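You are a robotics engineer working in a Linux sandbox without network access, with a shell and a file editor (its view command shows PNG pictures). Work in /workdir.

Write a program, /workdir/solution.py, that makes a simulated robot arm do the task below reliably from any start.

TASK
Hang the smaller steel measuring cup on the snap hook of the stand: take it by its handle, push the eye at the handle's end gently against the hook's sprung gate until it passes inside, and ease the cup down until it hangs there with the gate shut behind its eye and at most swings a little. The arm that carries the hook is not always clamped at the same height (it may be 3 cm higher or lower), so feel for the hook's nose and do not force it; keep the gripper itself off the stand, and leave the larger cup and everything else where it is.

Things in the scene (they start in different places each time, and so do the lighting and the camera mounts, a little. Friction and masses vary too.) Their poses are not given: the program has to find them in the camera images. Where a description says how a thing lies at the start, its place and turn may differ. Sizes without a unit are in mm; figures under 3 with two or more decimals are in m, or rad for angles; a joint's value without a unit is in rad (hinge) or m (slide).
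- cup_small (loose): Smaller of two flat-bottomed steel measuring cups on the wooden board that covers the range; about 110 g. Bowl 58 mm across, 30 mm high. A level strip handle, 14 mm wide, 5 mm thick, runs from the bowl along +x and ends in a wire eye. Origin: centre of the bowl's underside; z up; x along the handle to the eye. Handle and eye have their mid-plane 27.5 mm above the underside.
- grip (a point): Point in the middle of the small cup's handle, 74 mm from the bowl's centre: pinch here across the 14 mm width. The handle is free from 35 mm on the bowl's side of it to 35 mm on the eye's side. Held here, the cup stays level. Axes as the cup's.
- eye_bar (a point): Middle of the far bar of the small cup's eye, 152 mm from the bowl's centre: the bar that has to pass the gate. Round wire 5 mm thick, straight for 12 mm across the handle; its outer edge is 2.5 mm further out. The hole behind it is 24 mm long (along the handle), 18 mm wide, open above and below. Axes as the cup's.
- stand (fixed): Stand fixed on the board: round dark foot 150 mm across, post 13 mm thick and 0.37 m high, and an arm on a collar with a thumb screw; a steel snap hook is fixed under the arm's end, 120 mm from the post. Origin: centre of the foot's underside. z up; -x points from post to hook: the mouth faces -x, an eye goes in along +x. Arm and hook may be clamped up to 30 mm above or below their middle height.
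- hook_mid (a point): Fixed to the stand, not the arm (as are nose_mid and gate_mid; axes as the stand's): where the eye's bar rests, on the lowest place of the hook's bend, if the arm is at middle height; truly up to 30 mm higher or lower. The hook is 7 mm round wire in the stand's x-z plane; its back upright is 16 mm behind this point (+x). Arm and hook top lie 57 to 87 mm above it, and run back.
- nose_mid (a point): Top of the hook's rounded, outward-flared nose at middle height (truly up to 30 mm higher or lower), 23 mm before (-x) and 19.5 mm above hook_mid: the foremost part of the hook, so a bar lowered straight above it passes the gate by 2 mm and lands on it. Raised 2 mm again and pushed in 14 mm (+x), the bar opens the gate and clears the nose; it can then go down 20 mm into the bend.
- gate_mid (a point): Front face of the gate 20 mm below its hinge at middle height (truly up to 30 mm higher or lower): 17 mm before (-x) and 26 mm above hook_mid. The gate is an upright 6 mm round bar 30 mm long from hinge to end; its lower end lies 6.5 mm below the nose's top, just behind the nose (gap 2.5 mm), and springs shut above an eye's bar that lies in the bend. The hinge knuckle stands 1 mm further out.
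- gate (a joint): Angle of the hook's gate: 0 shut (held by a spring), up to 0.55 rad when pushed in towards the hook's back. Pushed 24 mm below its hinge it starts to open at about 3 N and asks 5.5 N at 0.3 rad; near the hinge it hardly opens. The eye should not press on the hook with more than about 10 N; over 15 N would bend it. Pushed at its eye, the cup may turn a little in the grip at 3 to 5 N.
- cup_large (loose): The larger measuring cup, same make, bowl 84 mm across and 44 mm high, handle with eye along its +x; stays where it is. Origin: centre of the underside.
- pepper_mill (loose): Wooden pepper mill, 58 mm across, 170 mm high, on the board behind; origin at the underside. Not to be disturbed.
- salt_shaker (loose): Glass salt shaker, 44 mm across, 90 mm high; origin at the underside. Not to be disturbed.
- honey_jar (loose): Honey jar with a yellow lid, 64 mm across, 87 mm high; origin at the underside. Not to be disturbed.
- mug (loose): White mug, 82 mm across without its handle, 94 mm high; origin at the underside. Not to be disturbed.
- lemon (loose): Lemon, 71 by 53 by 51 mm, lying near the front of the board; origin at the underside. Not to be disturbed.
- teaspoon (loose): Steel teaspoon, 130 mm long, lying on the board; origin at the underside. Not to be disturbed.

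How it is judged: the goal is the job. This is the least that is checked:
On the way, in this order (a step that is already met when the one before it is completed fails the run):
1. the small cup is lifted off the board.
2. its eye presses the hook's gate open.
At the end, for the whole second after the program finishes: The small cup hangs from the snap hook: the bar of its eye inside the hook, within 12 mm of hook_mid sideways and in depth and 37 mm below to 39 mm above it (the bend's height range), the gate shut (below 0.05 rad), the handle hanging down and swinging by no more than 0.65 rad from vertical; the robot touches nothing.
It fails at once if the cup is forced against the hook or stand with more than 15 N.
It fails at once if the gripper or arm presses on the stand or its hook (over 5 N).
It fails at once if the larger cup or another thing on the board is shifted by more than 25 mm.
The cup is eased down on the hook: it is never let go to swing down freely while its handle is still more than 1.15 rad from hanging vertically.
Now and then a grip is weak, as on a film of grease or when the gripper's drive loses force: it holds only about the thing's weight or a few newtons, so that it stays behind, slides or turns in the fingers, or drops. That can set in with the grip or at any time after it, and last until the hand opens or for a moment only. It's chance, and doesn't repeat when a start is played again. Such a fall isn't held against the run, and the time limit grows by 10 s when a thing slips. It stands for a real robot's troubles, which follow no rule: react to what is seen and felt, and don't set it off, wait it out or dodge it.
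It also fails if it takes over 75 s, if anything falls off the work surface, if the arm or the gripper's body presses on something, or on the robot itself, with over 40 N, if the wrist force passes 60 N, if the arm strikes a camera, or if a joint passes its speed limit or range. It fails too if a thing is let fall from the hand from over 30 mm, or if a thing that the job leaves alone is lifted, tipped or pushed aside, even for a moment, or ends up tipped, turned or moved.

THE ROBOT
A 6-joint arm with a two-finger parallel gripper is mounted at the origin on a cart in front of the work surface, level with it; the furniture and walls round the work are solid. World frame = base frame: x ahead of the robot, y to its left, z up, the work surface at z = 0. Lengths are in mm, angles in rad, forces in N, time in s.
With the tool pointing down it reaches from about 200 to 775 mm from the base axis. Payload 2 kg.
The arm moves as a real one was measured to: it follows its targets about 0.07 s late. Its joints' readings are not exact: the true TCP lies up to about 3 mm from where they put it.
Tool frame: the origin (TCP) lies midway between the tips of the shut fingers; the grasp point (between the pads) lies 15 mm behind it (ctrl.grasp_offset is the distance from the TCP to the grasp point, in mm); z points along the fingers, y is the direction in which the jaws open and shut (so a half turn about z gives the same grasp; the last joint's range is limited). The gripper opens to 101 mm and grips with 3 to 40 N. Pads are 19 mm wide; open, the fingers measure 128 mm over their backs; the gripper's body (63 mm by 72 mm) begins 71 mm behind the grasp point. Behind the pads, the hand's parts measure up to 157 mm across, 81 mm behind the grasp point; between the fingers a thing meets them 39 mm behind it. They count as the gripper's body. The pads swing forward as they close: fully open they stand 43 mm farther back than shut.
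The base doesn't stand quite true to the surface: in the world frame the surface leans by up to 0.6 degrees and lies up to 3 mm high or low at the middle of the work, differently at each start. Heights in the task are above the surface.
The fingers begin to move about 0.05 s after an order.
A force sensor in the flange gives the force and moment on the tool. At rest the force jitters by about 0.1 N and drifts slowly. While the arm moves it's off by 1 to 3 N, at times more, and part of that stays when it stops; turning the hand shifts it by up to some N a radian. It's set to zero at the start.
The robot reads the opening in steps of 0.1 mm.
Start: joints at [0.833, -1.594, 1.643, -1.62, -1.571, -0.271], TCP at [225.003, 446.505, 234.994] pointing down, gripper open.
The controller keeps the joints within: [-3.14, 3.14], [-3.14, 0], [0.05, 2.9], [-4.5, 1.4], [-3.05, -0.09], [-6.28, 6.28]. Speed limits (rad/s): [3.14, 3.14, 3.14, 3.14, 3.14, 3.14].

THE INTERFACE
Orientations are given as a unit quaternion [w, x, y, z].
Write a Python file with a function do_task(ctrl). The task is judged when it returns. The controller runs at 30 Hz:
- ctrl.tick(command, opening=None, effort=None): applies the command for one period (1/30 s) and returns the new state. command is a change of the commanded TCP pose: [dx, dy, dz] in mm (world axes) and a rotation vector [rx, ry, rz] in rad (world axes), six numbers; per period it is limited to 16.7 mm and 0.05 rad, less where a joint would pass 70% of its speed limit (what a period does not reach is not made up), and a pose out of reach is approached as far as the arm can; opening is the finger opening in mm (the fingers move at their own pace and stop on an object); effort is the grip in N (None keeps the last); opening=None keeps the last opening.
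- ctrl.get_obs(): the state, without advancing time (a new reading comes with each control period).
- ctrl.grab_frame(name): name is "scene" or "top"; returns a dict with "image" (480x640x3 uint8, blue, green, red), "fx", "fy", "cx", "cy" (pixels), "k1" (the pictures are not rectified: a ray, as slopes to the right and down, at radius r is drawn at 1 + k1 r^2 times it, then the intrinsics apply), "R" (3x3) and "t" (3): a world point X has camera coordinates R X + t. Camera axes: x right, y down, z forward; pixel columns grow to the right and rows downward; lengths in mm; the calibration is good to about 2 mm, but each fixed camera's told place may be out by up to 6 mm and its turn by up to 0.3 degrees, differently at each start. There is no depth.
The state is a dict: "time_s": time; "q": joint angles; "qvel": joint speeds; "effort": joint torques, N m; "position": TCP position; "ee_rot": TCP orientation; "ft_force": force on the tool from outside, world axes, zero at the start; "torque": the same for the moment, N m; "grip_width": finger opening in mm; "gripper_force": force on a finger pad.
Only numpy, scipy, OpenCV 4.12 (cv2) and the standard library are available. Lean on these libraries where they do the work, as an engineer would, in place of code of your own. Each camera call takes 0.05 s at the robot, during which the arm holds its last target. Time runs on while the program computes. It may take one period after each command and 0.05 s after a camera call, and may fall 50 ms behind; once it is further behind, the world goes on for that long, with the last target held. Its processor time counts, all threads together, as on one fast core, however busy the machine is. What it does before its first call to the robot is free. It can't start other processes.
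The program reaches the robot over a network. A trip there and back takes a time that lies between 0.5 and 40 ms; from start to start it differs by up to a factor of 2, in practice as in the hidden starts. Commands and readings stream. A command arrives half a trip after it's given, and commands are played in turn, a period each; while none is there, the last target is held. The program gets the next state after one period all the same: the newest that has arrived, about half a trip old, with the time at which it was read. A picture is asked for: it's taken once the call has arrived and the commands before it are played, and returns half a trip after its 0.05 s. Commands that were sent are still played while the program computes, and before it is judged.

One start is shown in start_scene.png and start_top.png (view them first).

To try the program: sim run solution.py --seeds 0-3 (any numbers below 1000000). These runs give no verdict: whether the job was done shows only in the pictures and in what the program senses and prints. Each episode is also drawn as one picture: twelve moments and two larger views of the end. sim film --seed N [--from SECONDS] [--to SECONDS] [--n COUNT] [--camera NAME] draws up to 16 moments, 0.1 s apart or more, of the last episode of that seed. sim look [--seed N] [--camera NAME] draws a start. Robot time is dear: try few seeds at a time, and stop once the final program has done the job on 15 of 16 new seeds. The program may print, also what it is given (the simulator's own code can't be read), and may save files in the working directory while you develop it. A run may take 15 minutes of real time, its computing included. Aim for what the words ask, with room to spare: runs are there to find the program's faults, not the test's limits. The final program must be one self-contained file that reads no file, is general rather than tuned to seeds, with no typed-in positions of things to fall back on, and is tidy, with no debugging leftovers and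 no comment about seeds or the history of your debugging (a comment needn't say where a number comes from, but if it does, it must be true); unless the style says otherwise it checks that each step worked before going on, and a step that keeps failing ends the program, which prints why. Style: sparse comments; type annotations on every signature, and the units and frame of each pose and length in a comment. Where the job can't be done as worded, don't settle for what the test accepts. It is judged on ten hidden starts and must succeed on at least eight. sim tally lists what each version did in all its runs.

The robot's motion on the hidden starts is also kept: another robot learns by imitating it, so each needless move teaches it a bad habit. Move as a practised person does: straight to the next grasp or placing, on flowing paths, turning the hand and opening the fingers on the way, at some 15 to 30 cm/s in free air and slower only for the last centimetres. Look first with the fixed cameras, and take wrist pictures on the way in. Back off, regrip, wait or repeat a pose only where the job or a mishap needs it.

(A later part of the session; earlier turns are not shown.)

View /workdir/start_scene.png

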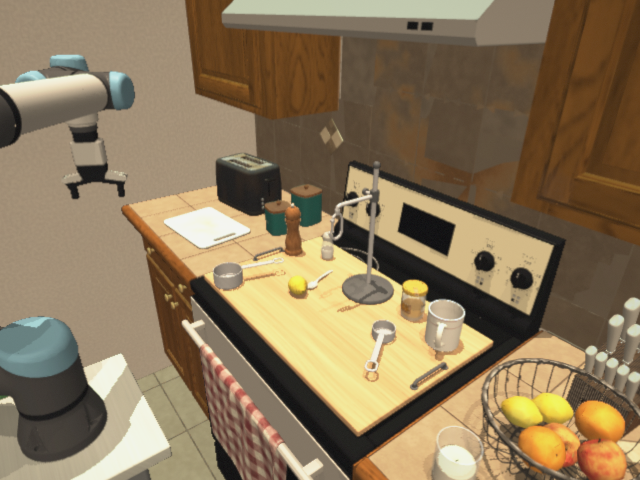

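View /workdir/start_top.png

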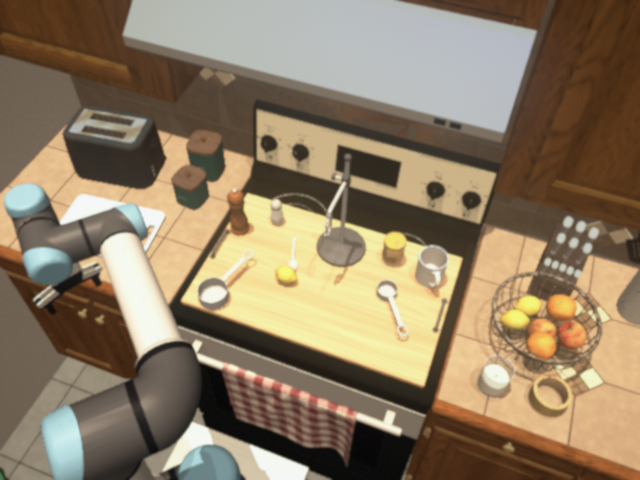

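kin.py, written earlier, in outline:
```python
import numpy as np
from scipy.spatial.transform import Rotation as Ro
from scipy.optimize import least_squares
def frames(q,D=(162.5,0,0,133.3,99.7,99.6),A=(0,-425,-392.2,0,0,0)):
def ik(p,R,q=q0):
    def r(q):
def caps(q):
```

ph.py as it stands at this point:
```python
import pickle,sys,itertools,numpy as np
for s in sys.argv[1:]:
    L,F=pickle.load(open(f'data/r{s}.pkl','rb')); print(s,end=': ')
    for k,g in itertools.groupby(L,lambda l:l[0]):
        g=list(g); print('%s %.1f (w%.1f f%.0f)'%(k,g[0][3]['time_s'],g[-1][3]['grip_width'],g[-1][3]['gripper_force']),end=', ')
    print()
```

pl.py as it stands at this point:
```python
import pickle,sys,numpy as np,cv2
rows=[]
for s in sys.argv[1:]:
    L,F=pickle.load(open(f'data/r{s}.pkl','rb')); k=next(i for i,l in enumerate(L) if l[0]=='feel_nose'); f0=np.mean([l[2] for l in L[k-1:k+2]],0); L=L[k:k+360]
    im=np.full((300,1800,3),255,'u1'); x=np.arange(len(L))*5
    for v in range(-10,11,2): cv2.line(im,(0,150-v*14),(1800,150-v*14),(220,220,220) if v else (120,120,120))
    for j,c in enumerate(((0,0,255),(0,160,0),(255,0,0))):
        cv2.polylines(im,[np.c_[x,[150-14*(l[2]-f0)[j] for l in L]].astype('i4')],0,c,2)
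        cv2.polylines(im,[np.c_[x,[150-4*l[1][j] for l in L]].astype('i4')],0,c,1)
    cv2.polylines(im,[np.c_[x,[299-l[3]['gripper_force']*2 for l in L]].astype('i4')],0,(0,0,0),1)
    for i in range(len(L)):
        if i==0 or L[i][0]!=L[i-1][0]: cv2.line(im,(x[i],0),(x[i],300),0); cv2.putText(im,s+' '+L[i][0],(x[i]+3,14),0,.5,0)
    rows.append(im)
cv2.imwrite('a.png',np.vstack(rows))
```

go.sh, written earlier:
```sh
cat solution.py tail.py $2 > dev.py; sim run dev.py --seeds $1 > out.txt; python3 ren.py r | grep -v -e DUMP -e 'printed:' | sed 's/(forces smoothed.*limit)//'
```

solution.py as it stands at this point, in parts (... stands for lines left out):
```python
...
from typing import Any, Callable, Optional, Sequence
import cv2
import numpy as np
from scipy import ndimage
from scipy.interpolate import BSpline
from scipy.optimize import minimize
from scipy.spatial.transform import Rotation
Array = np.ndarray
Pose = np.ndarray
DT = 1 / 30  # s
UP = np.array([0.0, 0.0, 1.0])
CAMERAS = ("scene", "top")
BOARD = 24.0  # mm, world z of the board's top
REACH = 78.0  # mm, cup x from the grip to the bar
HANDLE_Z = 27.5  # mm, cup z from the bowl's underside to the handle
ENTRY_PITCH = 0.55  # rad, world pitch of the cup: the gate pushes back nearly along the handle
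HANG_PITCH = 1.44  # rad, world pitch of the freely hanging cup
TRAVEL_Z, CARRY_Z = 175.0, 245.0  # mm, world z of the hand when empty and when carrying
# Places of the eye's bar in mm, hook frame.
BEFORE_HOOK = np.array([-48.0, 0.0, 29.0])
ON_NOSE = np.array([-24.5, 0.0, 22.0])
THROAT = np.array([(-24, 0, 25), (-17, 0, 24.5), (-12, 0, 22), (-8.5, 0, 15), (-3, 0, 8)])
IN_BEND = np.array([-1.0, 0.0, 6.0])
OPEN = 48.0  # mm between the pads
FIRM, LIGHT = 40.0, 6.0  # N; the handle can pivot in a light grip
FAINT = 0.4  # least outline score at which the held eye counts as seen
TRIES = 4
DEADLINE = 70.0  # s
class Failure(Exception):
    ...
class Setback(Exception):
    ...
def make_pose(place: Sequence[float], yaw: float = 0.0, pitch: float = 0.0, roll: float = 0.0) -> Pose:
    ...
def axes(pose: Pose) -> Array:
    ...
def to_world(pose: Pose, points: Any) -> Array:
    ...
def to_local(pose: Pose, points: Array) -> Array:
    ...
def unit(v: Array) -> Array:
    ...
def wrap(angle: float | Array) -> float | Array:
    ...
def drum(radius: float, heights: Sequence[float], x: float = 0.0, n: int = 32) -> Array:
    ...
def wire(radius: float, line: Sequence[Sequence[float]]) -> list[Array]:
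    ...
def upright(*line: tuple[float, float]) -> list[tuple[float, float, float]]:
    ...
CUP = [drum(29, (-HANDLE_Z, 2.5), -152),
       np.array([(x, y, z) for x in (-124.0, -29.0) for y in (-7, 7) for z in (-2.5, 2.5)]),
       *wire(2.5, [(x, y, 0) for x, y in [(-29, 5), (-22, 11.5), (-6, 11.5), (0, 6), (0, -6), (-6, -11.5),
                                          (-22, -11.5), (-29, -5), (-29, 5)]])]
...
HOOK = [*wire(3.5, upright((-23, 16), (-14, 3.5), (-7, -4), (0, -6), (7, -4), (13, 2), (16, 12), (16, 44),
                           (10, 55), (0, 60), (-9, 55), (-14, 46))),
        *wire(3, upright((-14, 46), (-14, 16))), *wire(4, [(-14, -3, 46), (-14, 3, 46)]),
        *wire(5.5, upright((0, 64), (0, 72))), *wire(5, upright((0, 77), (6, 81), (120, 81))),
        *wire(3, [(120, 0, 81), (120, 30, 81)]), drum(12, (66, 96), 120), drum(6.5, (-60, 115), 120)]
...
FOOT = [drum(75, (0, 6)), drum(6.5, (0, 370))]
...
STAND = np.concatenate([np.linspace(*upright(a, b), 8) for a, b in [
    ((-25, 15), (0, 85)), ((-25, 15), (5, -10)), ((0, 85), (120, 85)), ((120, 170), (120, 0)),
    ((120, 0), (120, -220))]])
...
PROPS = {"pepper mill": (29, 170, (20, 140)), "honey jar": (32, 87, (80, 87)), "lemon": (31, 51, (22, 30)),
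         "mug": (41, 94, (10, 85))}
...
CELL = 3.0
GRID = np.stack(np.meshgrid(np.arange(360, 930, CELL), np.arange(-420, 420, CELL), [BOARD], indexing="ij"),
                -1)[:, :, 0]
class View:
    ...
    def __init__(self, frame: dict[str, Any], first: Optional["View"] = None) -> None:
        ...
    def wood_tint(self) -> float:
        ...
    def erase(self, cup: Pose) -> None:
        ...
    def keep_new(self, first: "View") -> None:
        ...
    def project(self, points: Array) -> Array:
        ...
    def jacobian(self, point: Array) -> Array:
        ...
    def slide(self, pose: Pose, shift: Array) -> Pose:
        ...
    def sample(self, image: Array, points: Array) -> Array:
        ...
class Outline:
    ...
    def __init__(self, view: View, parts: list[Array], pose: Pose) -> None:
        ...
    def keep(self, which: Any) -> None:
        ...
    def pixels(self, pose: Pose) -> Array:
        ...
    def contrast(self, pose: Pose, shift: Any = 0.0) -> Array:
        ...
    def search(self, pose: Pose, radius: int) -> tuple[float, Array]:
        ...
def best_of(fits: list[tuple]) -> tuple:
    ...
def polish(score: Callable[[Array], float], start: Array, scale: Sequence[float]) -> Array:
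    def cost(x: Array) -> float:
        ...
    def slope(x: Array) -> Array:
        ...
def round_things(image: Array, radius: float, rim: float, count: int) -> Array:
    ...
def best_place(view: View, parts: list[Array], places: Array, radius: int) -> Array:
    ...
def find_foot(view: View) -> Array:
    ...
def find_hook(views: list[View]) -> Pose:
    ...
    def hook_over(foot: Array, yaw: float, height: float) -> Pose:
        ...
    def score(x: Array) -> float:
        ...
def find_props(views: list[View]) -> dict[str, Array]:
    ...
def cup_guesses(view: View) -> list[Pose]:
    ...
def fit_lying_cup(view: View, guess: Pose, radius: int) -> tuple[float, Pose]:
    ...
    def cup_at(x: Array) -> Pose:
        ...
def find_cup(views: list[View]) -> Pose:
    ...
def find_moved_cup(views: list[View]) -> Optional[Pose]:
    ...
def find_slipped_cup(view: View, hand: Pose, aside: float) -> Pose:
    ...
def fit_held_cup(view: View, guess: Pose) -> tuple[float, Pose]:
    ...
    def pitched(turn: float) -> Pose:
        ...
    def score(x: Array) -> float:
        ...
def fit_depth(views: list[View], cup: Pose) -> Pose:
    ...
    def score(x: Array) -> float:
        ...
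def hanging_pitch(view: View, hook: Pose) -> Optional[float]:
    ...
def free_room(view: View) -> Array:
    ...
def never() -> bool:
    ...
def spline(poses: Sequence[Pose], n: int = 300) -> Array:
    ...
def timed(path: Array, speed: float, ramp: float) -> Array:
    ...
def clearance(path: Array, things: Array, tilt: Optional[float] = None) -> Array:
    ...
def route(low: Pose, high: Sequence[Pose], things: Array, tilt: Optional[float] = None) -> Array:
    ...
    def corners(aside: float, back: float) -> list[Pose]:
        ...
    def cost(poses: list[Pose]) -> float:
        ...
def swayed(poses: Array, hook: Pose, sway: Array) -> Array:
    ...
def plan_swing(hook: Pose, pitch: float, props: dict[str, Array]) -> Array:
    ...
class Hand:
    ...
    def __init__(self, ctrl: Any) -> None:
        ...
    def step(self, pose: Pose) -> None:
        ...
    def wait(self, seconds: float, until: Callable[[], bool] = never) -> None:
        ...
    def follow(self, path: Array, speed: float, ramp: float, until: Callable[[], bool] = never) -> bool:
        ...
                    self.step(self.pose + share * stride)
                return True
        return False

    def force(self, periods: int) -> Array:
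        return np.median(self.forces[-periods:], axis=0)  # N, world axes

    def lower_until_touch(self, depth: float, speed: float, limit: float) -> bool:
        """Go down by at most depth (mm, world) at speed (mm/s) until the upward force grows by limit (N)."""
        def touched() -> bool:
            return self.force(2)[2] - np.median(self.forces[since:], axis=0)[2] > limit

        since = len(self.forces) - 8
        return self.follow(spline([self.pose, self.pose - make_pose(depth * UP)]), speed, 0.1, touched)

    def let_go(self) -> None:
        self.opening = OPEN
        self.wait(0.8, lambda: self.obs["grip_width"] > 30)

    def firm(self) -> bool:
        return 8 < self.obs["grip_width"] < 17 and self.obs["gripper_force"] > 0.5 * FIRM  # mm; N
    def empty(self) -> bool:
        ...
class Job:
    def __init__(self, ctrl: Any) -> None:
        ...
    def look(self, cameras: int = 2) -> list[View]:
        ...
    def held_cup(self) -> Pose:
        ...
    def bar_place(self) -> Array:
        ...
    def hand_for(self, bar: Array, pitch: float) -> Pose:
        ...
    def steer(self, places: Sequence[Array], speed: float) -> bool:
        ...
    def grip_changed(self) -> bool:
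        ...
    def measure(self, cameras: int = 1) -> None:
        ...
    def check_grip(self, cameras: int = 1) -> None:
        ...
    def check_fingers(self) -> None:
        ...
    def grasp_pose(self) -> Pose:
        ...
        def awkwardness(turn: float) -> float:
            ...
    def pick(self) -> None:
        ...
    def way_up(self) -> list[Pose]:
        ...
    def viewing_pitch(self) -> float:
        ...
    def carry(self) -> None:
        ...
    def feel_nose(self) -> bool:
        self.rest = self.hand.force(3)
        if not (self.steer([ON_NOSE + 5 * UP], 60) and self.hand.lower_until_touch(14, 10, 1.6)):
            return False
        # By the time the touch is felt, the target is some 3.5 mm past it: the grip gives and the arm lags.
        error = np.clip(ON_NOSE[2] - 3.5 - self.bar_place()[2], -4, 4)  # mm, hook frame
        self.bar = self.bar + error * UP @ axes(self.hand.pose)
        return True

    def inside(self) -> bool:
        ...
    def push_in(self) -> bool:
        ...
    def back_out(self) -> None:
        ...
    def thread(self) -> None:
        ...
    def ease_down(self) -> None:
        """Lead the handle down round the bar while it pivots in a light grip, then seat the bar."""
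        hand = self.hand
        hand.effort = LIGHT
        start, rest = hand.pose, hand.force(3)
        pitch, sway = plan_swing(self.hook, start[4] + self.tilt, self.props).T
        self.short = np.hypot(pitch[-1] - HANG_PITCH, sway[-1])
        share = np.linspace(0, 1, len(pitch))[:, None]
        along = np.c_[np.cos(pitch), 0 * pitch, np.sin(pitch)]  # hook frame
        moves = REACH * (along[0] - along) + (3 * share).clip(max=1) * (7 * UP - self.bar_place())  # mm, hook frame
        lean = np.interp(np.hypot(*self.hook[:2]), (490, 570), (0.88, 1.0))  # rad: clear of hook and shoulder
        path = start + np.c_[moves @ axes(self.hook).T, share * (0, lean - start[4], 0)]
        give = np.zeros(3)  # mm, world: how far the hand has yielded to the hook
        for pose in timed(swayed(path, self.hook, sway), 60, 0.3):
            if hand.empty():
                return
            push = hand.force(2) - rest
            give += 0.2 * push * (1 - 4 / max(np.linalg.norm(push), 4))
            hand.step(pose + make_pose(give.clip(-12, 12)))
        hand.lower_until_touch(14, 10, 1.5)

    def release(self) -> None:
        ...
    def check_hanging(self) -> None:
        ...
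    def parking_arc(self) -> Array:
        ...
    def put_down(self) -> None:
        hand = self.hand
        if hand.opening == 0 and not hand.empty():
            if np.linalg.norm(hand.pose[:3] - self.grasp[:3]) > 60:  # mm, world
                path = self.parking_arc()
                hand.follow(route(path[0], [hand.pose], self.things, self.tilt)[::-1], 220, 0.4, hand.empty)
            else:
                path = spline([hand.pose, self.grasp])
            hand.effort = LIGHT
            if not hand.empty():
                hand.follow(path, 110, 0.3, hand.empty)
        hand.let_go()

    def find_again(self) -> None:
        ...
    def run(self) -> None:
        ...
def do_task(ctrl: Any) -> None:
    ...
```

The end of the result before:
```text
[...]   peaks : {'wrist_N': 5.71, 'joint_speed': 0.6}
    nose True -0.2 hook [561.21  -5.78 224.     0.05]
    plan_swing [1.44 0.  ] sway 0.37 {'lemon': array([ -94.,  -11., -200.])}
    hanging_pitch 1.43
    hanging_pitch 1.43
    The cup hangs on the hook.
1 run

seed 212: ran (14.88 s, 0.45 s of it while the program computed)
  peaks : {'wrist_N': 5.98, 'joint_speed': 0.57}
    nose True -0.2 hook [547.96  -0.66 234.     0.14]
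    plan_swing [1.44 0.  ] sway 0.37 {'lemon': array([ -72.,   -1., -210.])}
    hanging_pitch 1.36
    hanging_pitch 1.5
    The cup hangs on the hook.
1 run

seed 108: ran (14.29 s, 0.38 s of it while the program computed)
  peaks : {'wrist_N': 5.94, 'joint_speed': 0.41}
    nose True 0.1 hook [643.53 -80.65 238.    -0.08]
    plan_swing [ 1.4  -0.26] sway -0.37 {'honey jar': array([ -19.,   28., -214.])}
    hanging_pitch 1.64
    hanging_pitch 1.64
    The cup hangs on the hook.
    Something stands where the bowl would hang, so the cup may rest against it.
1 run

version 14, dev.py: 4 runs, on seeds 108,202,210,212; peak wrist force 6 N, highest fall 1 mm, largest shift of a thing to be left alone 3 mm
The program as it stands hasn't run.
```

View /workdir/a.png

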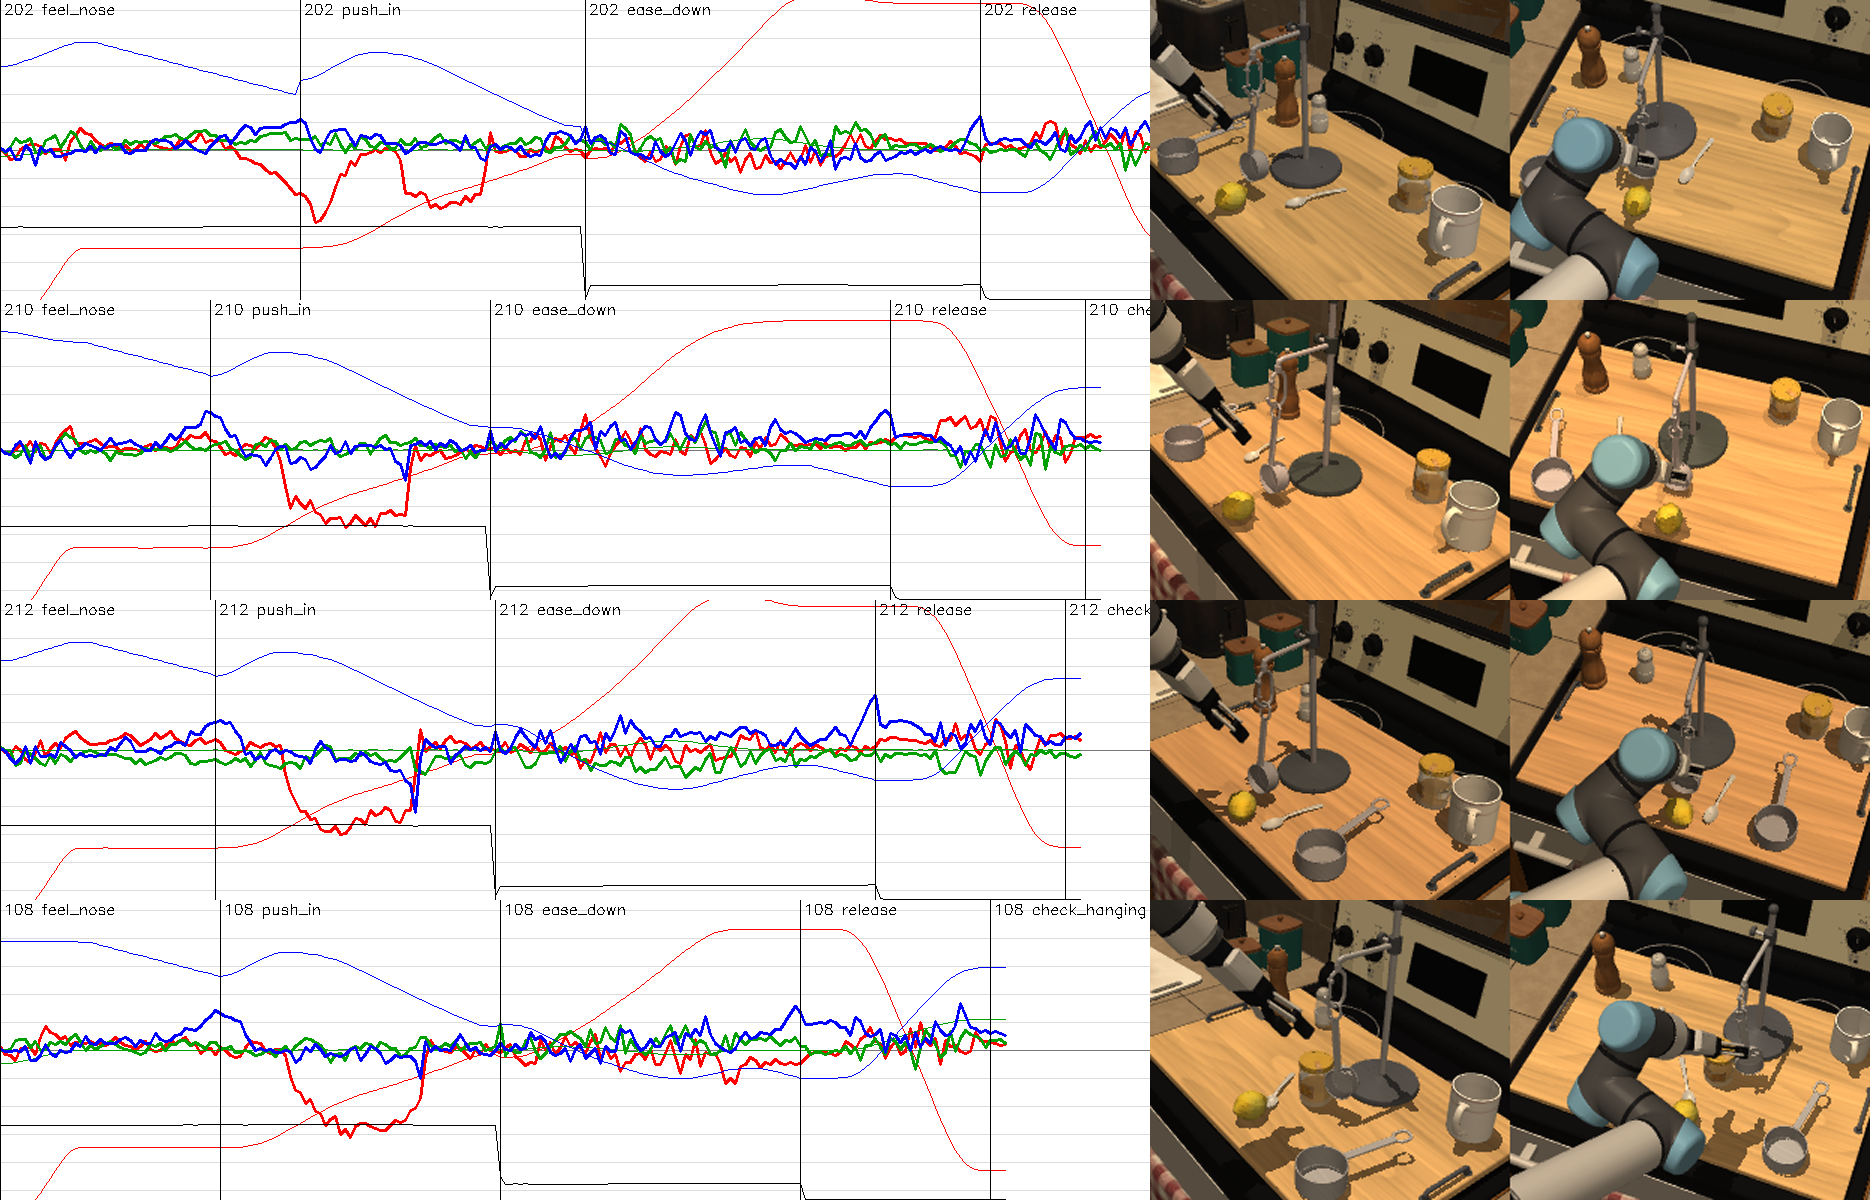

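```bash
cd /workdir; python3 - <<'E'
s=open('solution.py').read()
def rep(a,b,n=1):
    global s
    assert s.count(a)==n,(a,s.count(a))
    s=s.replace(a,b)
rep('''        # By the time the touch''','''        # A touch on the nose's slope also pushes along x, the way the bar is off.
        push = (self.hand.force(2) - self.hand.force(30)) @ axes(self.hook)[:, 0]
        x = np.clip(push - np.clip(push, -0.5, 0.5), -3.5, 2)  # mm, hook frame
        # By the time the touch''')
rep('''        error = np.clip(ON_NOSE[2] - 3.5 - self.bar_place()[2], -4, 4)  # mm, hook frame
        self.bar = self.bar + error * UP @ axes(self.hand.pose)''','''        z = np.clip(ON_NOSE[2] - 3.5 - abs(x) - self.bar_place()[2], -4, 4)  # mm, hook frame
        self.bar = self.bar + axes(self.hook) @ (x, 0, z) @ axes(self.hand.pose)''')
rep("[-24.5, 0.0, 22.0]","[-24.0, 0.0, 22.0]")
rep("THROAT = np.array([(-24, 0, 25),","THROAT = np.array([(-25, 0, 25),")
rep('''        hand.effort = LIGHT
        start, rest''','''        start, rest''')
rep('''            push = hand.force(2) - rest
''','''            hand.effort = max(LIGHT, 0.8 * hand.effort)
            push = hand.force(2) - rest
''')
open('solution.py','w').write(s)
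from solution import *
import kin
w=[]
for hy in (-110,-50,0,60,120):
  for yaw in (-.27,0,.27):
    for B in (-.5,0,.5):
        h=make_pose((490,hy,222),yaw); sw=spline(np.array([(.55,0),(1.,B),(1.5,B),(1.44,0)]),7); lean=np.interp(np.hypot(*h[:2]),(490,570),(.88,1))
        P=swayed(np.array([make_pose(to_world(h,(-78*np.cos(p),0,7-78*np.sin(p))),yaw,.55+k/6*(lean-.55)) for k,p in enumerate(sw[:,0])]),h,sw[:,1])
        for p in P[2:]:
            R=axes(p); q=kin.ik(p[:3]-15*R[:,2],R@np.diag([1,-1,-1]),np.array([-.3,-1.5,2.4,-3,-1.4,-1.5])); c=kin.caps(q)
            w.append((*q[2:5],min(kin.dist(c[a],c[b]) for a in('base','sh','up') for b in ('w1','w2','w3'))))
print(np.min(w,0).round(2),np.max(w,0).round(2))
E
python3 -m pyflakes solution.py; awk 'length>120' solution.py; sim run solution.py --seeds 300-307 | sed 's/(forces smoothed.*limit)//' | grep -v -e printed: -e drawn; sim tally | tail -1
```

```text
[ 2.26 -3.38 -2.23 52.46] [  2.72  -1.81  -0.7  196.51]
seed 300: ran (15.33 s, 0.4 s of it while the program computed)
  peaks : {'wrist_N': 5.17, 'joint_speed': 0.53}
    The cup hangs on the hook.
seed 301: ran (35.02 s, 0.94 s of it while the program computed)
  peaks : {'wrist_N': 4.56, 'joint_speed': 0.45}
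    Try 1: the eye does not go into the hook
    The cup hangs on the hook.
seed 302: ran (16.55 s, 0.41 s of it while the program computed)
  peaks : {'wrist_N': 6.04, 'joint_speed': 0.55}
    The cup hangs on the hook.
seed 303: ran (14.25 s, 0.4 s of it while the program computed)
  peaks : {'wrist_N': 5.53, 'joint_speed': 0.53}
    The cup hangs on the hook.
seed 304: ran (15.76 s, 0.42 s of it while the program computed)
  peaks : {'wrist_N': 5.81, 'joint_speed': 0.56}
    The cup hangs on the hook.
seed 305: ran (14.47 s, 0.43 s of it while the program computed)
  peaks : {'wrist_N': 6.18, 'joint_speed': 0.51}
    The cup hangs on the hook.
seed 306: ran (15.13 s, 0.42 s of it while the program computed)
  peaks : {'wrist_N': 5.46, 'joint_speed': 0.44}
    The cup hangs on the hook.
seed 307: ran (14.76 s, 0.42 s of it while the program computed)
  peaks : {'wrist_N': 5.74, 'joint_speed': 0.49}
    The cup hangs on the hook.
8 run
version 15, solution.py as it stands: 8 runs, on seeds 300-307; peak wrist force 6 N, highest fall 1 mm, largest shift of a thing to be left alone 3 mm
```

```bash
cd /workdir; sim film --seed 301 --from 6 --to 18 --n 16; cp $(ls -t pics/film_*_301.png | head -1) f301.png; sh go.sh 301; python3 ph.py 301; python3 pl.py 301; python3 - <<'E'
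import pickle,glob
from solution import *
a=cv2.imread(glob.glob('pics/part_*_301.png')[0]); t=[a[225*i+70:225*i+150,300*j+105:300*j+185] for i in range(4) for j in range(4)]
A=cv2.resize(np.vstack([np.hstack(t[:8]),np.hstack(t[8:])]),None,fx=3,fy=3,interpolation=cv2.INTER_CUBIC); T=[]
L,F=pickle.load(open('data/r301.pkl','rb')); V=[View(f[2]) for f in F[:2]]; h=find_hook(V); c=find_cup(V); [v.erase(c) for v in V]
W=[View(F[2+k][2],V[k]) for k in (0,1)]; [w.keep_new(v) for w,v in zip(W,V)]; c=fit_depth(W,fit_held_cup(W[0],F[2][3])[1])
for v,v0 in zip(W,V):
    u=np.r_[Outline(v,CUP,c).pixels(c),Outline(v,HOOK,h).pixels(h)]; o=(v.project(c[:3])-(22,52)).astype(int)
    for I in (v.image,cv2.cvtColor(np.maximum(v.steel,v0.steel).clip(0,255),8)):
        im=cv2.resize(I[o[1]:o[1]+80,o[0]:o[0]+80].astype('u1'),None,fx=6,fy=6,interpolation=cv2.INTER_CUBIC)
        for p in ((u-o+.5)*6).astype(int): cv2.circle(im,tuple(p),1,(0,0,255),-1)
        T.append(im)
cv2.imwrite('a.png',np.vstack([A,np.hstack(T),cv2.resize(cv2.imread('a.png'),(1920,300))]))
E
```

View /workdir/a.png

```text
picture: /workdir/pics/part_7_301.png
seed 301: ran (35.02 s, 1.01 s of it while the program computed)
  peaks : {'wrist_N': 4.51, 'joint_speed': 0.45}
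    fit_held_cup 1.46 [11.22  2.65  0.94 -0.03]
    fit_depth [-3.76 -7.15  8.94]
    nose False 0.0 hook [ 557.8  -116.18  280.      0.23]
    fit_held_cup 1.49 [-0.59 -0.14  0.3  -0.04]
    fit_depth [ 0.43  0.75 -0.9 ]
    nose False 0.0 hook [ 557.8  -116.18  280.      0.23]
    Try 1: the eye does not go into the hook
    find_moved_cup None
    find_moved_cup [641.86 256.21  51.5    0.22   0.     0.  ]
    fit_held_cup 1.45 [ 4.56  1.08 -0.01 -0.05]
    fit_depth [-2.69 -4.99  6.16]
    nose True 2.1 hook [ 557.8  -116.18  280.      0.23]
    fit_held_cup 0.97 [-0.88 -0.21 -1.34  0.06]
    fit_held_cup 0.95 [-16.04  -3.78  -0.96   0.04]
    plan_swing [1.44 0.  ] sway 0.00 {}
    hanging_pitch 1.5
    hanging_pitch 1.43
    The cup hangs on the hook.
seed 301 drawn, picture: /workdir/pics/film_94_301.png
1 run

301: pick 0.6 (w11.8 f36), carry 3.6 (w11.8 f36), feel_nose 6.4 (w11.8 f35), back_out 8.4 (w11.8 f35), thread 10.7 (w11.8 f35), feel_nose 10.9 (w11.8 f36), back_out 13.2 (w11.8 f35), thread 15.4 (w11.8 f35), put_down 15.7 (w30.1 f0), find_again 19.5 (w48.0 f0), pick 21.3 (w11.6 f36), carry 23.0 (w11.6 f36), feel_nose 26.0 (w11.6 f36), push_in 27.7 (w11.6 f36), ease_down 29.8 (w13.4 f9), release 32.2 (w48.0 f0), check_hanging 33.6 (w48.0 f0),
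```

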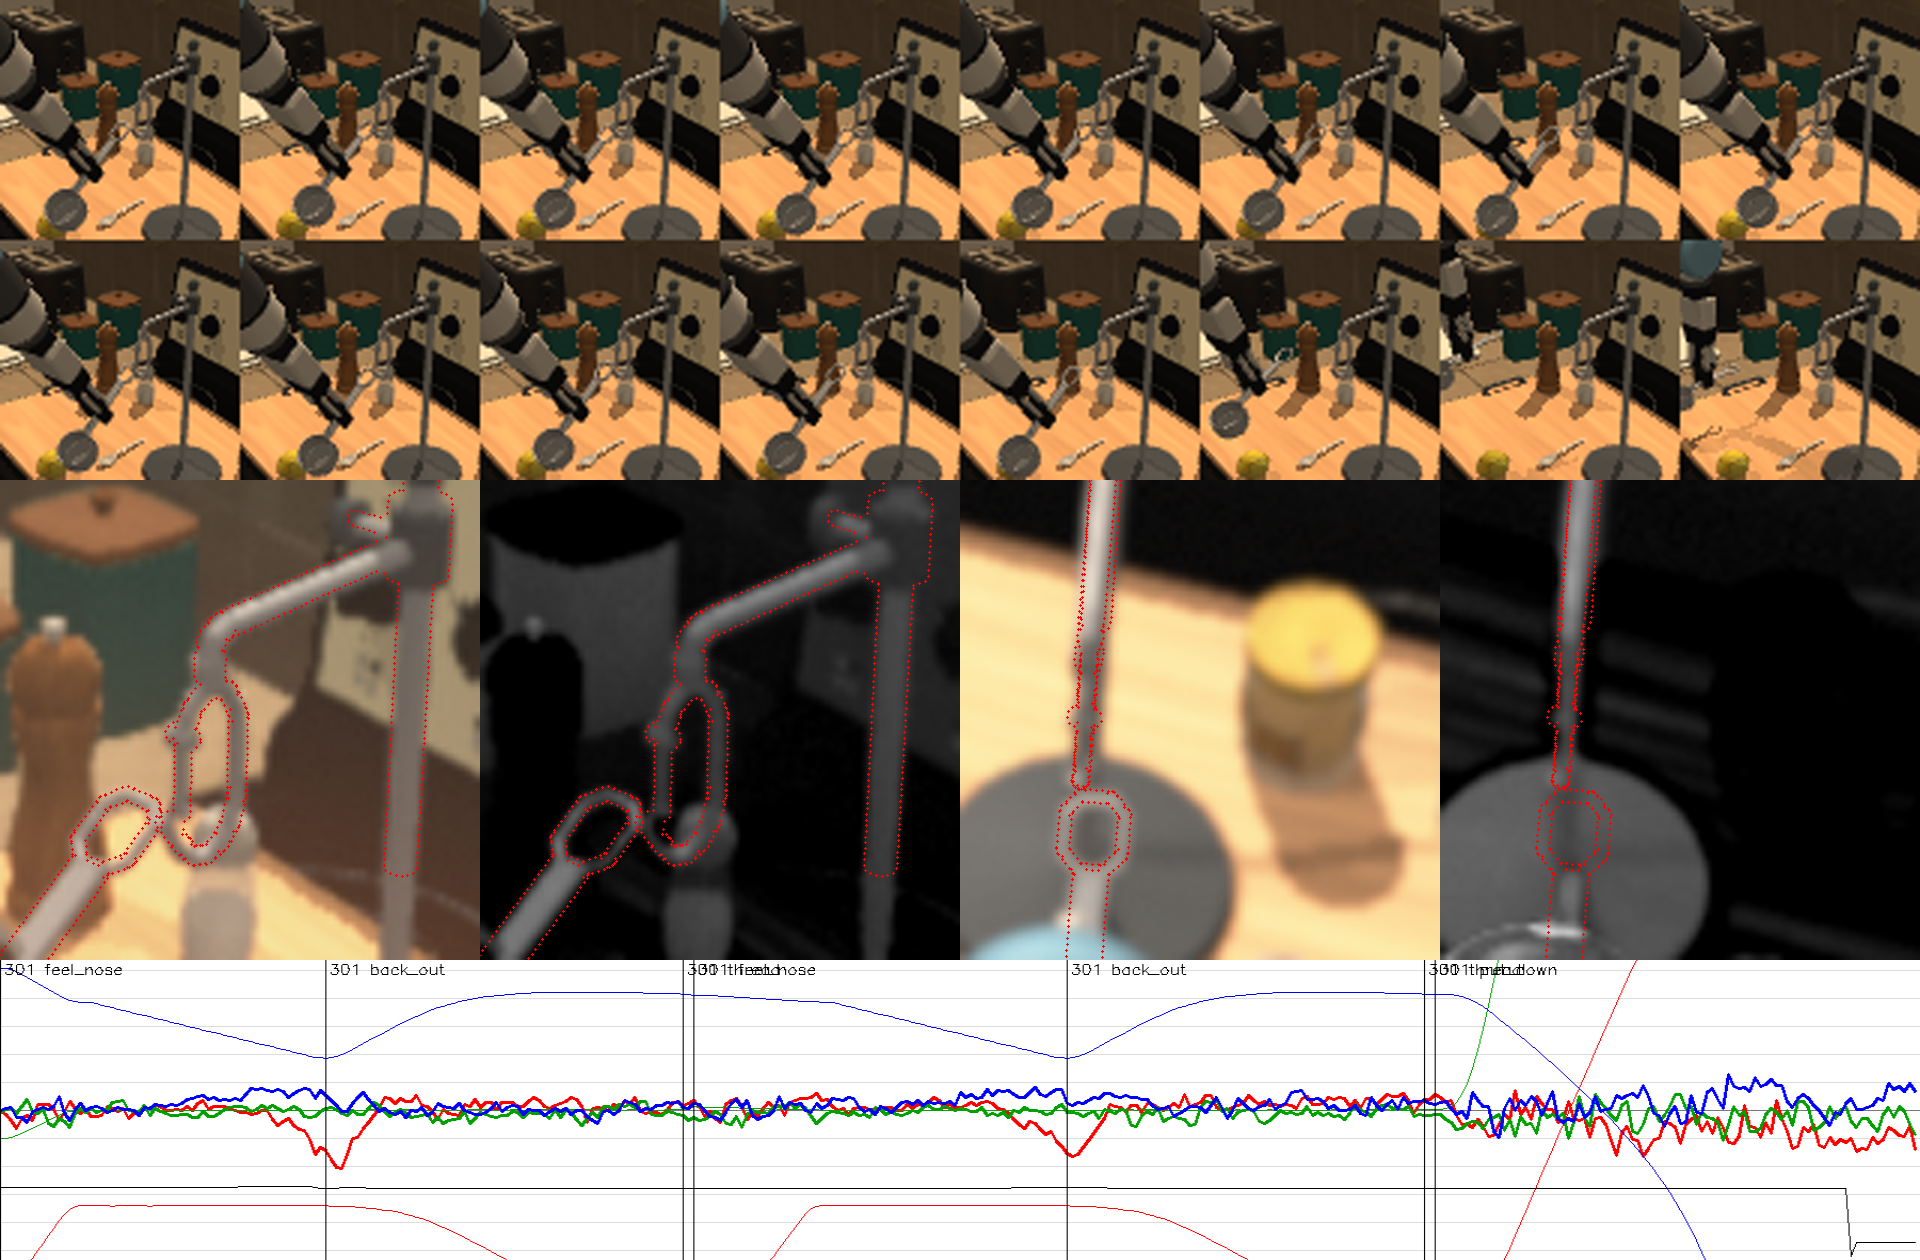

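```bash
cd /workdir; python3 - <<'E'
import pickle,glob,itertools,numpy as np
np.set_printoptions(precision=1,suppress=True)
N=[]
for fn in sorted(glob.glob('data/r*.pkl')):
    L,_=pickle.load(open(fn,'rb'))
    for k,g in itertools.groupby(L,lambda l:l[0]):
        if k!='feel_nose': continue
        g=list(g); P=np.array([l[1] for l in g]); F=np.array([l[2] for l in g]); i0=np.argmax(abs(P[:,0]-P[-1,0])<1e-3)+1
        A=[]
        for i in range(i0+1,len(g)+1):
            b=np.median(F[i0-8:min(i,i0+14)],0); q=F[i-2:i].mean(0)-b; m=np.median(F[i-7:i],0)-b
            A.append((P[i-1,2],np.hypot(max(q[2],0),q[0]),m[2],q[0]))
        A=np.array(A); pre=A[A[:,0]>23]; N.append(pre[:,1:3].max(0))
        f=lambda m: '%.1f (fx %.1f)'%tuple(A[m.argmax(),[0,3]]) if m.any() else '-'
        print(fn[5:-4],'noise',pre[:,1:3].max(0),'end %.1f'%P[-1,2],'| quick',f(A[:,1]>1.6),'| slow',f(A[:,2]>.9))
print(np.max(N,0))
E
```

```text
r0 noise [1.1 0.7] end 17.5 | quick 19.8 (fx 0.3) | slow 19.5 (fx 0.4)
r10 noise [0.8 0.4] end 18.4 | quick 18.7 (fx 0.1) | slow 19.0 (fx 0.2)
r108 noise [0.7 0.2] end 18.7 | quick 19.0 (fx -0.4) | slow 19.7 (fx -0.4)
r11 noise [0.5 0.1] end 16.7 | quick 18.0 (fx 0.1) | slow 18.0 (fx 0.1)
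r111 noise [0.5 0.2] end 19.0 | quick 20.0 (fx -0.7) | slow 19.7 (fx -0.8)
r2 noise [1.  0.6] end 18.9 | quick 20.1 (fx 0.8) | slow 19.5 (fx 0.7)
r202 noise [0.6 0.3] end 13.8 | quick 17.1 (fx -1.0) | slow 17.4 (fx -0.7)
r210 noise [0.6 0.3] end 19.0 | quick 19.0 (fx 0.7) | slow 19.3 (fx 0.5)
r212 noise [1.1 0.4] end 19.0 | quick 19.0 (fx -0.1) | slow 19.3 (fx 0.0)
r3 noise [0.7 0. ] end 20.1 | quick - | slow -
r301 noise [0.5 0. ] end 13.0 | quick 15.1 (fx -1.0) | slow 16.4 (fx -0.2)
r301 noise [0.8 0.4] end 13.0 | quick 14.1 (fx -1.4) | slow 16.1 (fx -0.3)
r301 noise [0.8 0.2] end 16.7 | quick 16.7 (fx -0.6) | slow 17.4 (fx -0.5)
r4 noise [0.7 0.3] end 18.0 | quick 18.0 (fx -0.1) | slow 19.0 (fx -0.3)
r5 noise [0.4 0.2] end 17.1 | quick 18.0 (fx 0.9) | slow 17.7 (fx 1.0)
r6 noise [0.7 0. ] end 13.0 | quick - | slow -
r6 noise [0.5 0.2] end 20.0 | quick 20.0 (fx 0.2) | slow -
r7 noise [0.8 0.4] end 18.7 | quick 18.7 (fx 0.1) | slow 19.0 (fx 0.1)
r7 noise [0.5 0.3] end 19.3 | quick 19.3 (fx 0.3) | slow -
r8 noise [0.8 0.2] end 18.4 | quick 18.4 (fx -0.1) | slow 19.0 (fx -0.1)
r9 noise [0.6 0.2] end 19.0 | quick 19.3 (fx -0.1) | slow 19.3 (fx -0.1)
[1.1 0.7]
```

```bash
cd /workdir; python3 - <<'E'
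s=open('solution.py').read()
def rep(a,b,n=1):
    global s
    assert s.count(a)==n,(a,s.count(a))
    s=s.replace(a,b)
a=s.index('    def lower_until_touch');b=s.index('    def let_go')
s=s[:a]+'''    def lower_until_touch(self, depth: float) -> bool:
        """Go down by at most depth (mm, world) until the upward force rises sharply, or a little but lastingly."""
        def touched() -> bool:
            rest = np.median(self.forces[since:since + 22], axis=0)[2]  # N
            return self.force(2)[2] - rest > 1.6 or self.force(7)[2] - rest > 0.9

        since = len(self.forces) - 8
        return self.follow(spline([self.pose, self.pose - make_pose(depth * UP)]), 10, 0.1, touched)

'''+s[b:]
rep("lower_until_touch(14, 10, 1.6)","lower_until_touch(14)"); rep("lower_until_touch(14, 10, 1.5)","lower_until_touch(14)")
rep("self.bar_place()[2], -4, 4)","self.bar_place()[2], -3, 3)")
open('solution.py','w').write(s)
E
sh go.sh 301 | grep -v -e fit_ -e drawn; sim run solution.py --seeds 400-407 | sed 's/(forces smoothed.*limit)//' | grep -v -e printed: -e drawn; sim tally | tail -1
```

```text
seed 301: ran (15.51 s, 0.54 s of it while the program computed)
  peaks : {'wrist_N': 4.46, 'joint_speed': 0.44}
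    nose True 0.5 hook [ 557.8  -116.18  280.      0.23]
    plan_swing [1.44 0.  ] sway 0.00 {}
    hanging_pitch 1.5
    hanging_pitch 1.36
    The cup hangs on the hook.
1 run

seed 400: ran (14.16 s, 0.41 s of it while the program computed)
  peaks : {'wrist_N': 6.15, 'joint_speed': 0.53}
    The cup hangs on the hook.
seed 401: ran (15.14 s, 0.43 s of it while the program computed)
  peaks : {'wrist_N': 4.97, 'joint_speed': 0.45}
    The cup hangs on the hook.
seed 402: ran (15.62 s, 0.42 s of it while the program computed)
  peaks : {'wrist_N': 6.05, 'joint_speed': 0.54}
    The cup hangs on the hook.
seed 403: ran (14.37 s, 0.42 s of it while the program computed)
  peaks : {'wrist_N': 5.17, 'joint_speed': 0.54}
    The cup hangs on the hook.
seed 404: ran (17.73 s, 0.53 s of it while the program computed)
  peaks : {'wrist_N': 5.79, 'joint_speed': 0.54}
    Try 1: the fingers have no firm hold of the handle
    The cup hangs on the hook.
seed 405: ran (15.32 s, 0.41 s of it while the program computed)
  peaks : {'wrist_N': 5.85, 'joint_speed': 0.59}
    The cup hangs on the hook.
seed 406: ran (14.6 s, 0.42 s of it while the program computed)
  peaks : {'wrist_N': 6.44, 'joint_speed': 0.51}
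    The cup hangs on the hook.
seed 407: ran (15.24 s, 0.4 s of it while the program computed)
  peaks : {'wrist_N': 5.93, 'joint_speed': 0.56}
    The cup hangs on the hook.
8 run
version 18, solution.py as it stands: 8 runs, on seeds 400-407; peak wrist force 6 N, highest fall 0 mm, largest shift of a thing to be left alone 3 mm
```

```bash
cd /workdir; sim run solution.py --seeds 408-415 | sed 's/(forces smoothed.*limit)//' | grep -v -e printed: -e drawn; sim tally | tail -1; python3 -m pyflakes solution.py; awk 'length>120' solution.py; grep -n -i 'seed\|open(\|print(' solution.py; python3 - <<'E'
import cv2,glob,numpy as np,ast
for n in ast.walk(ast.parse(open('solution.py').read())):
    if isinstance(n,ast.FunctionDef) and (n.returns is None or any(a.annotation is None and a.arg!='self' for a in n.args.args)): print('unannotated',n.name)
T=[]
for s in range(400,416):
    a=cv2.imread(sorted(glob.glob(f'pics/film_*_{s}.png'))[-1])[800:1050,790:1070]; a=cv2.resize(a,None,fx=1.7,fy=1.7,interpolation=cv2.INTER_CUBIC); a=cv2.convertScaleAbs(a,alpha=1.2); cv2.putText(a,str(s),(5,22),0,.7,(0,255,255),2); T.append(a)
cv2.imwrite('a.png',np.vstack([np.hstack(T[i:i+4]) for i in range(0,16,4)]))
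E
```

View /workdir/a.png

```text
seed 408: ran (15.86 s, 0.42 s of it while the program computed)
  peaks : {'wrist_N': 4.88, 'joint_speed': 0.58}
    The cup hangs on the hook.
seed 409: ran (15.81 s, 0.43 s of it while the program computed)
  peaks : {'wrist_N': 5.63, 'joint_speed': 0.51}
    The cup hangs on the hook.
seed 410: ran (15.87 s, 0.46 s of it while the program computed)
  peaks : {'wrist_N': 6.34, 'joint_speed': 0.53}
    The cup hangs on the hook.
seed 411: ran (14.69 s, 0.46 s of it while the program computed)
  peaks : {'wrist_N': 5.69, 'joint_speed': 0.54}
    The cup hangs on the hook.
seed 412: ran (22.59 s, 0.67 s of it while the program computed)
  peaks : {'wrist_N': 5.7, 'joint_speed': 0.48}
    Try 1: the fingers have no firm hold of the handle
    Try 2: the fingers have no firm hold of the handle
    The cup hangs on the hook.
seed 413: ran (14.04 s, 0.4 s of it while the program computed)
  peaks : {'wrist_N': 7.16, 'joint_speed': 0.49}
    The cup hangs on the hook.
seed 414: ran (14.45 s, 0.44 s of it while the program computed)
  peaks : {'wrist_N': 5.61, 'joint_speed': 0.56}
    The cup hangs on the hook.
seed 415: ran (14.62 s, 0.47 s of it while the program computed)
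  peaks : {'wrist_N': 5.42, 'joint_speed': 0.51}
    The cup hangs on the hook.
8 run
version 18, solution.py as it stands: 16 runs, on seeds 400-415; peak wrist force 7 N, highest fall 0 mm, largest shift of a thing to be left alone 3 mm
753:                print(f"{setback}; backing out")
857:                print(f"Try {attempt}: {setback}")
868:        print("The cup hangs on the hook.")
870:            print("Something stands where the bowl would hang, so the cup may rest against it.")
872:        print(f"Giving up: {failure}")
```

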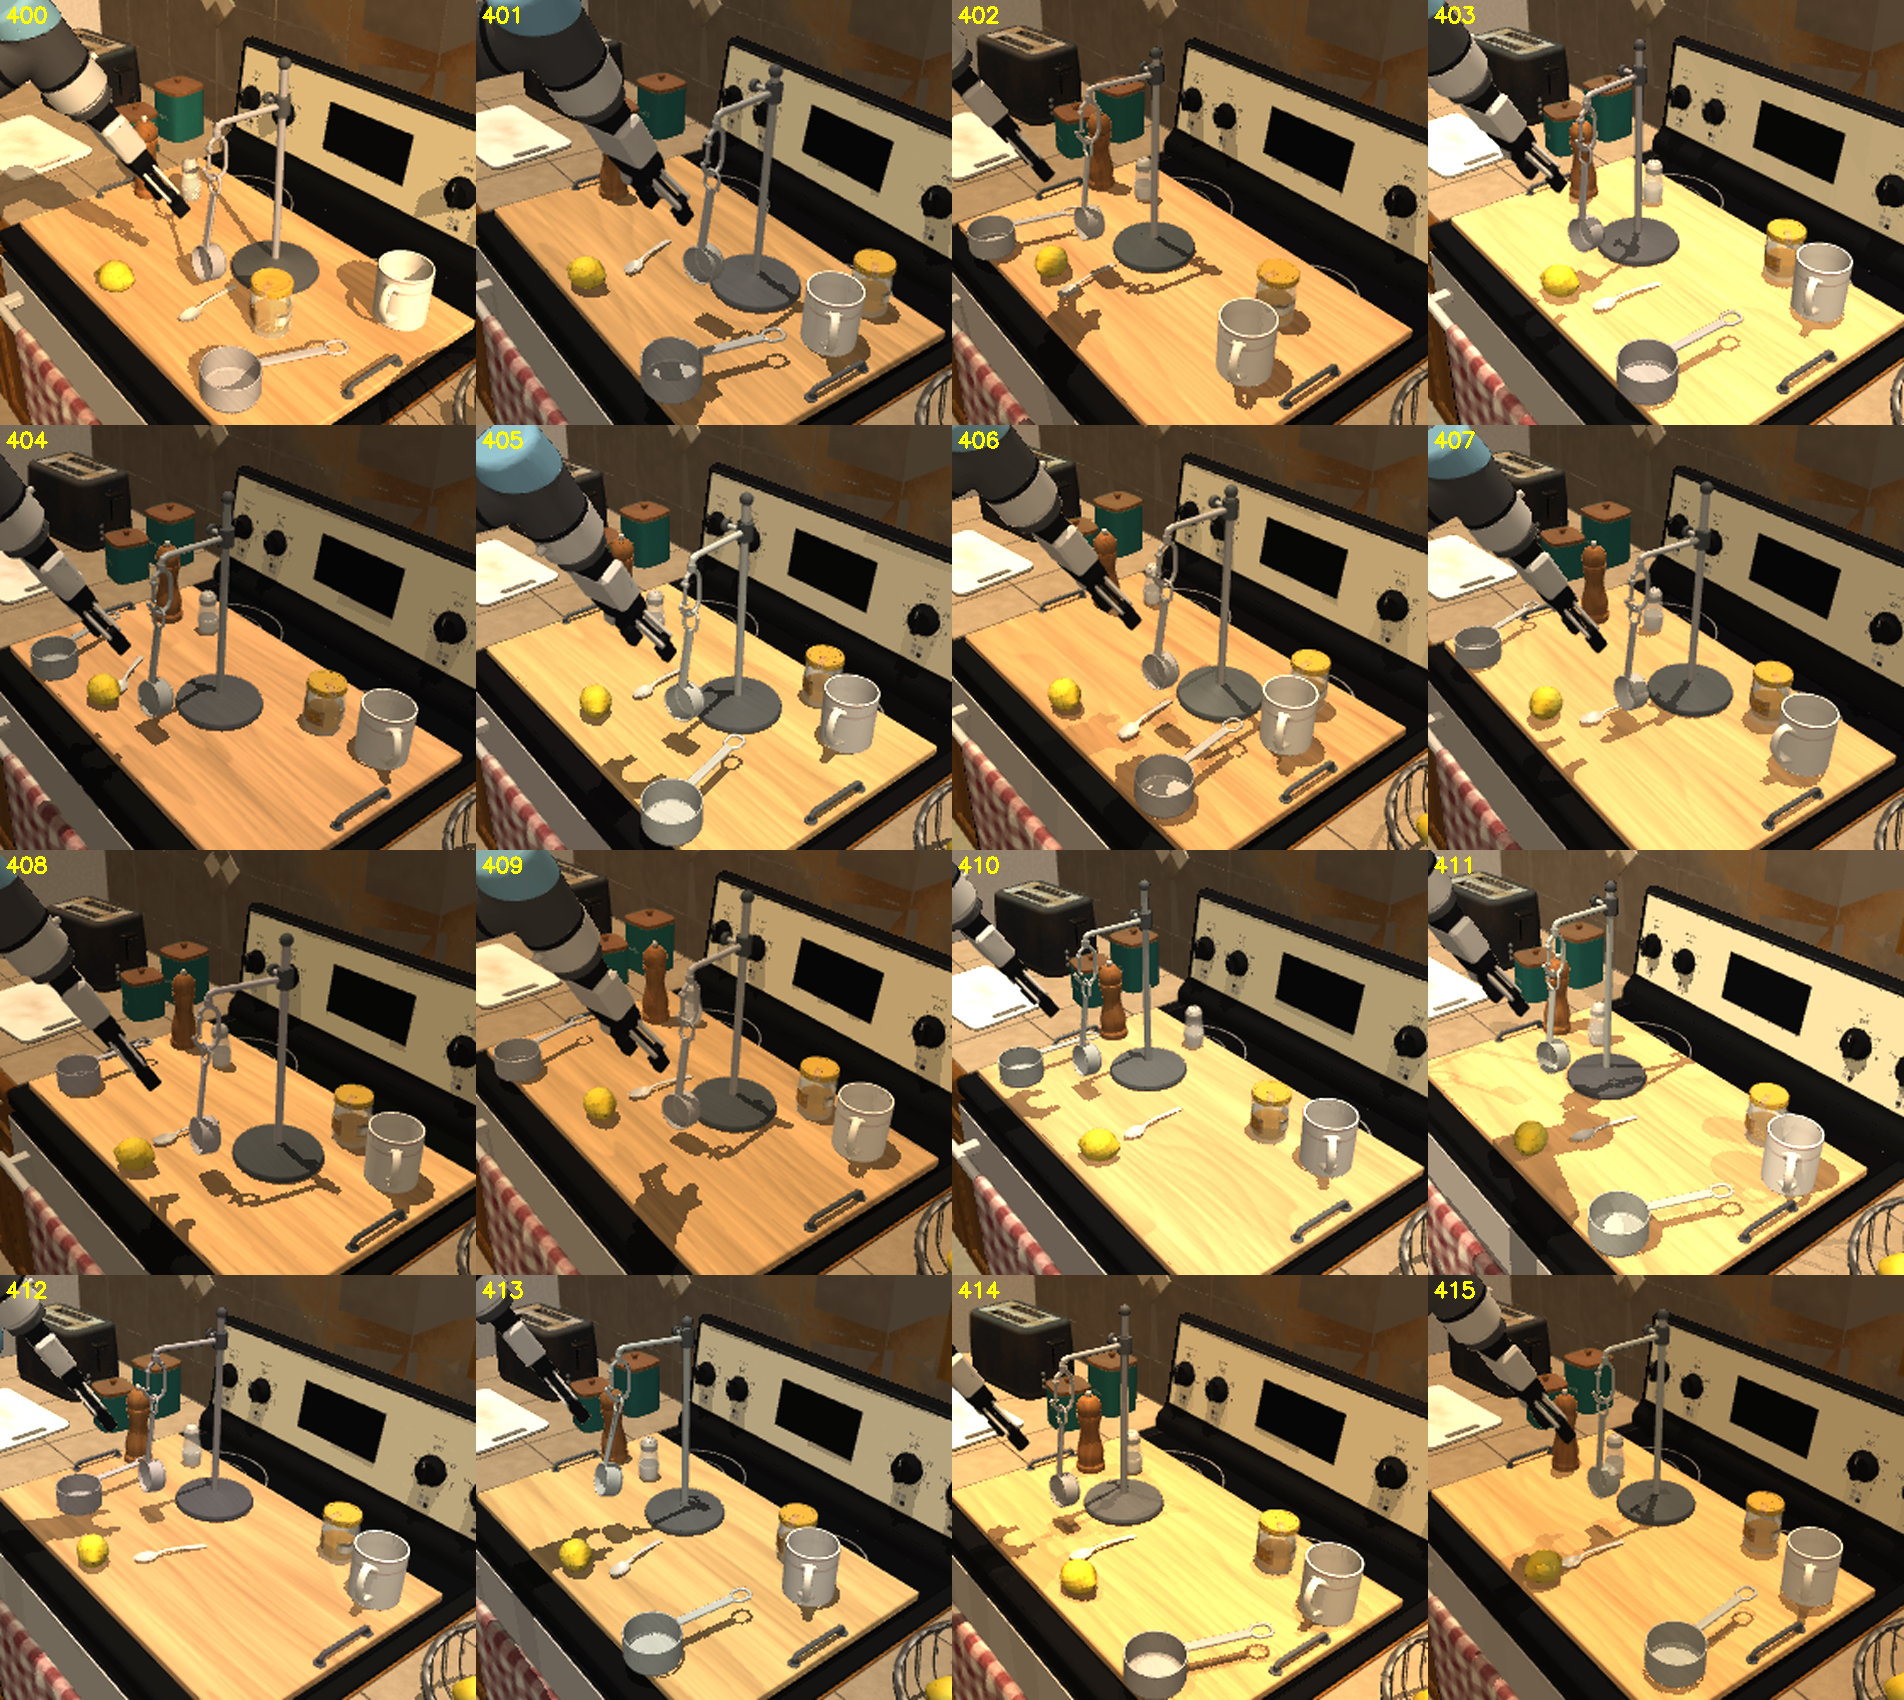

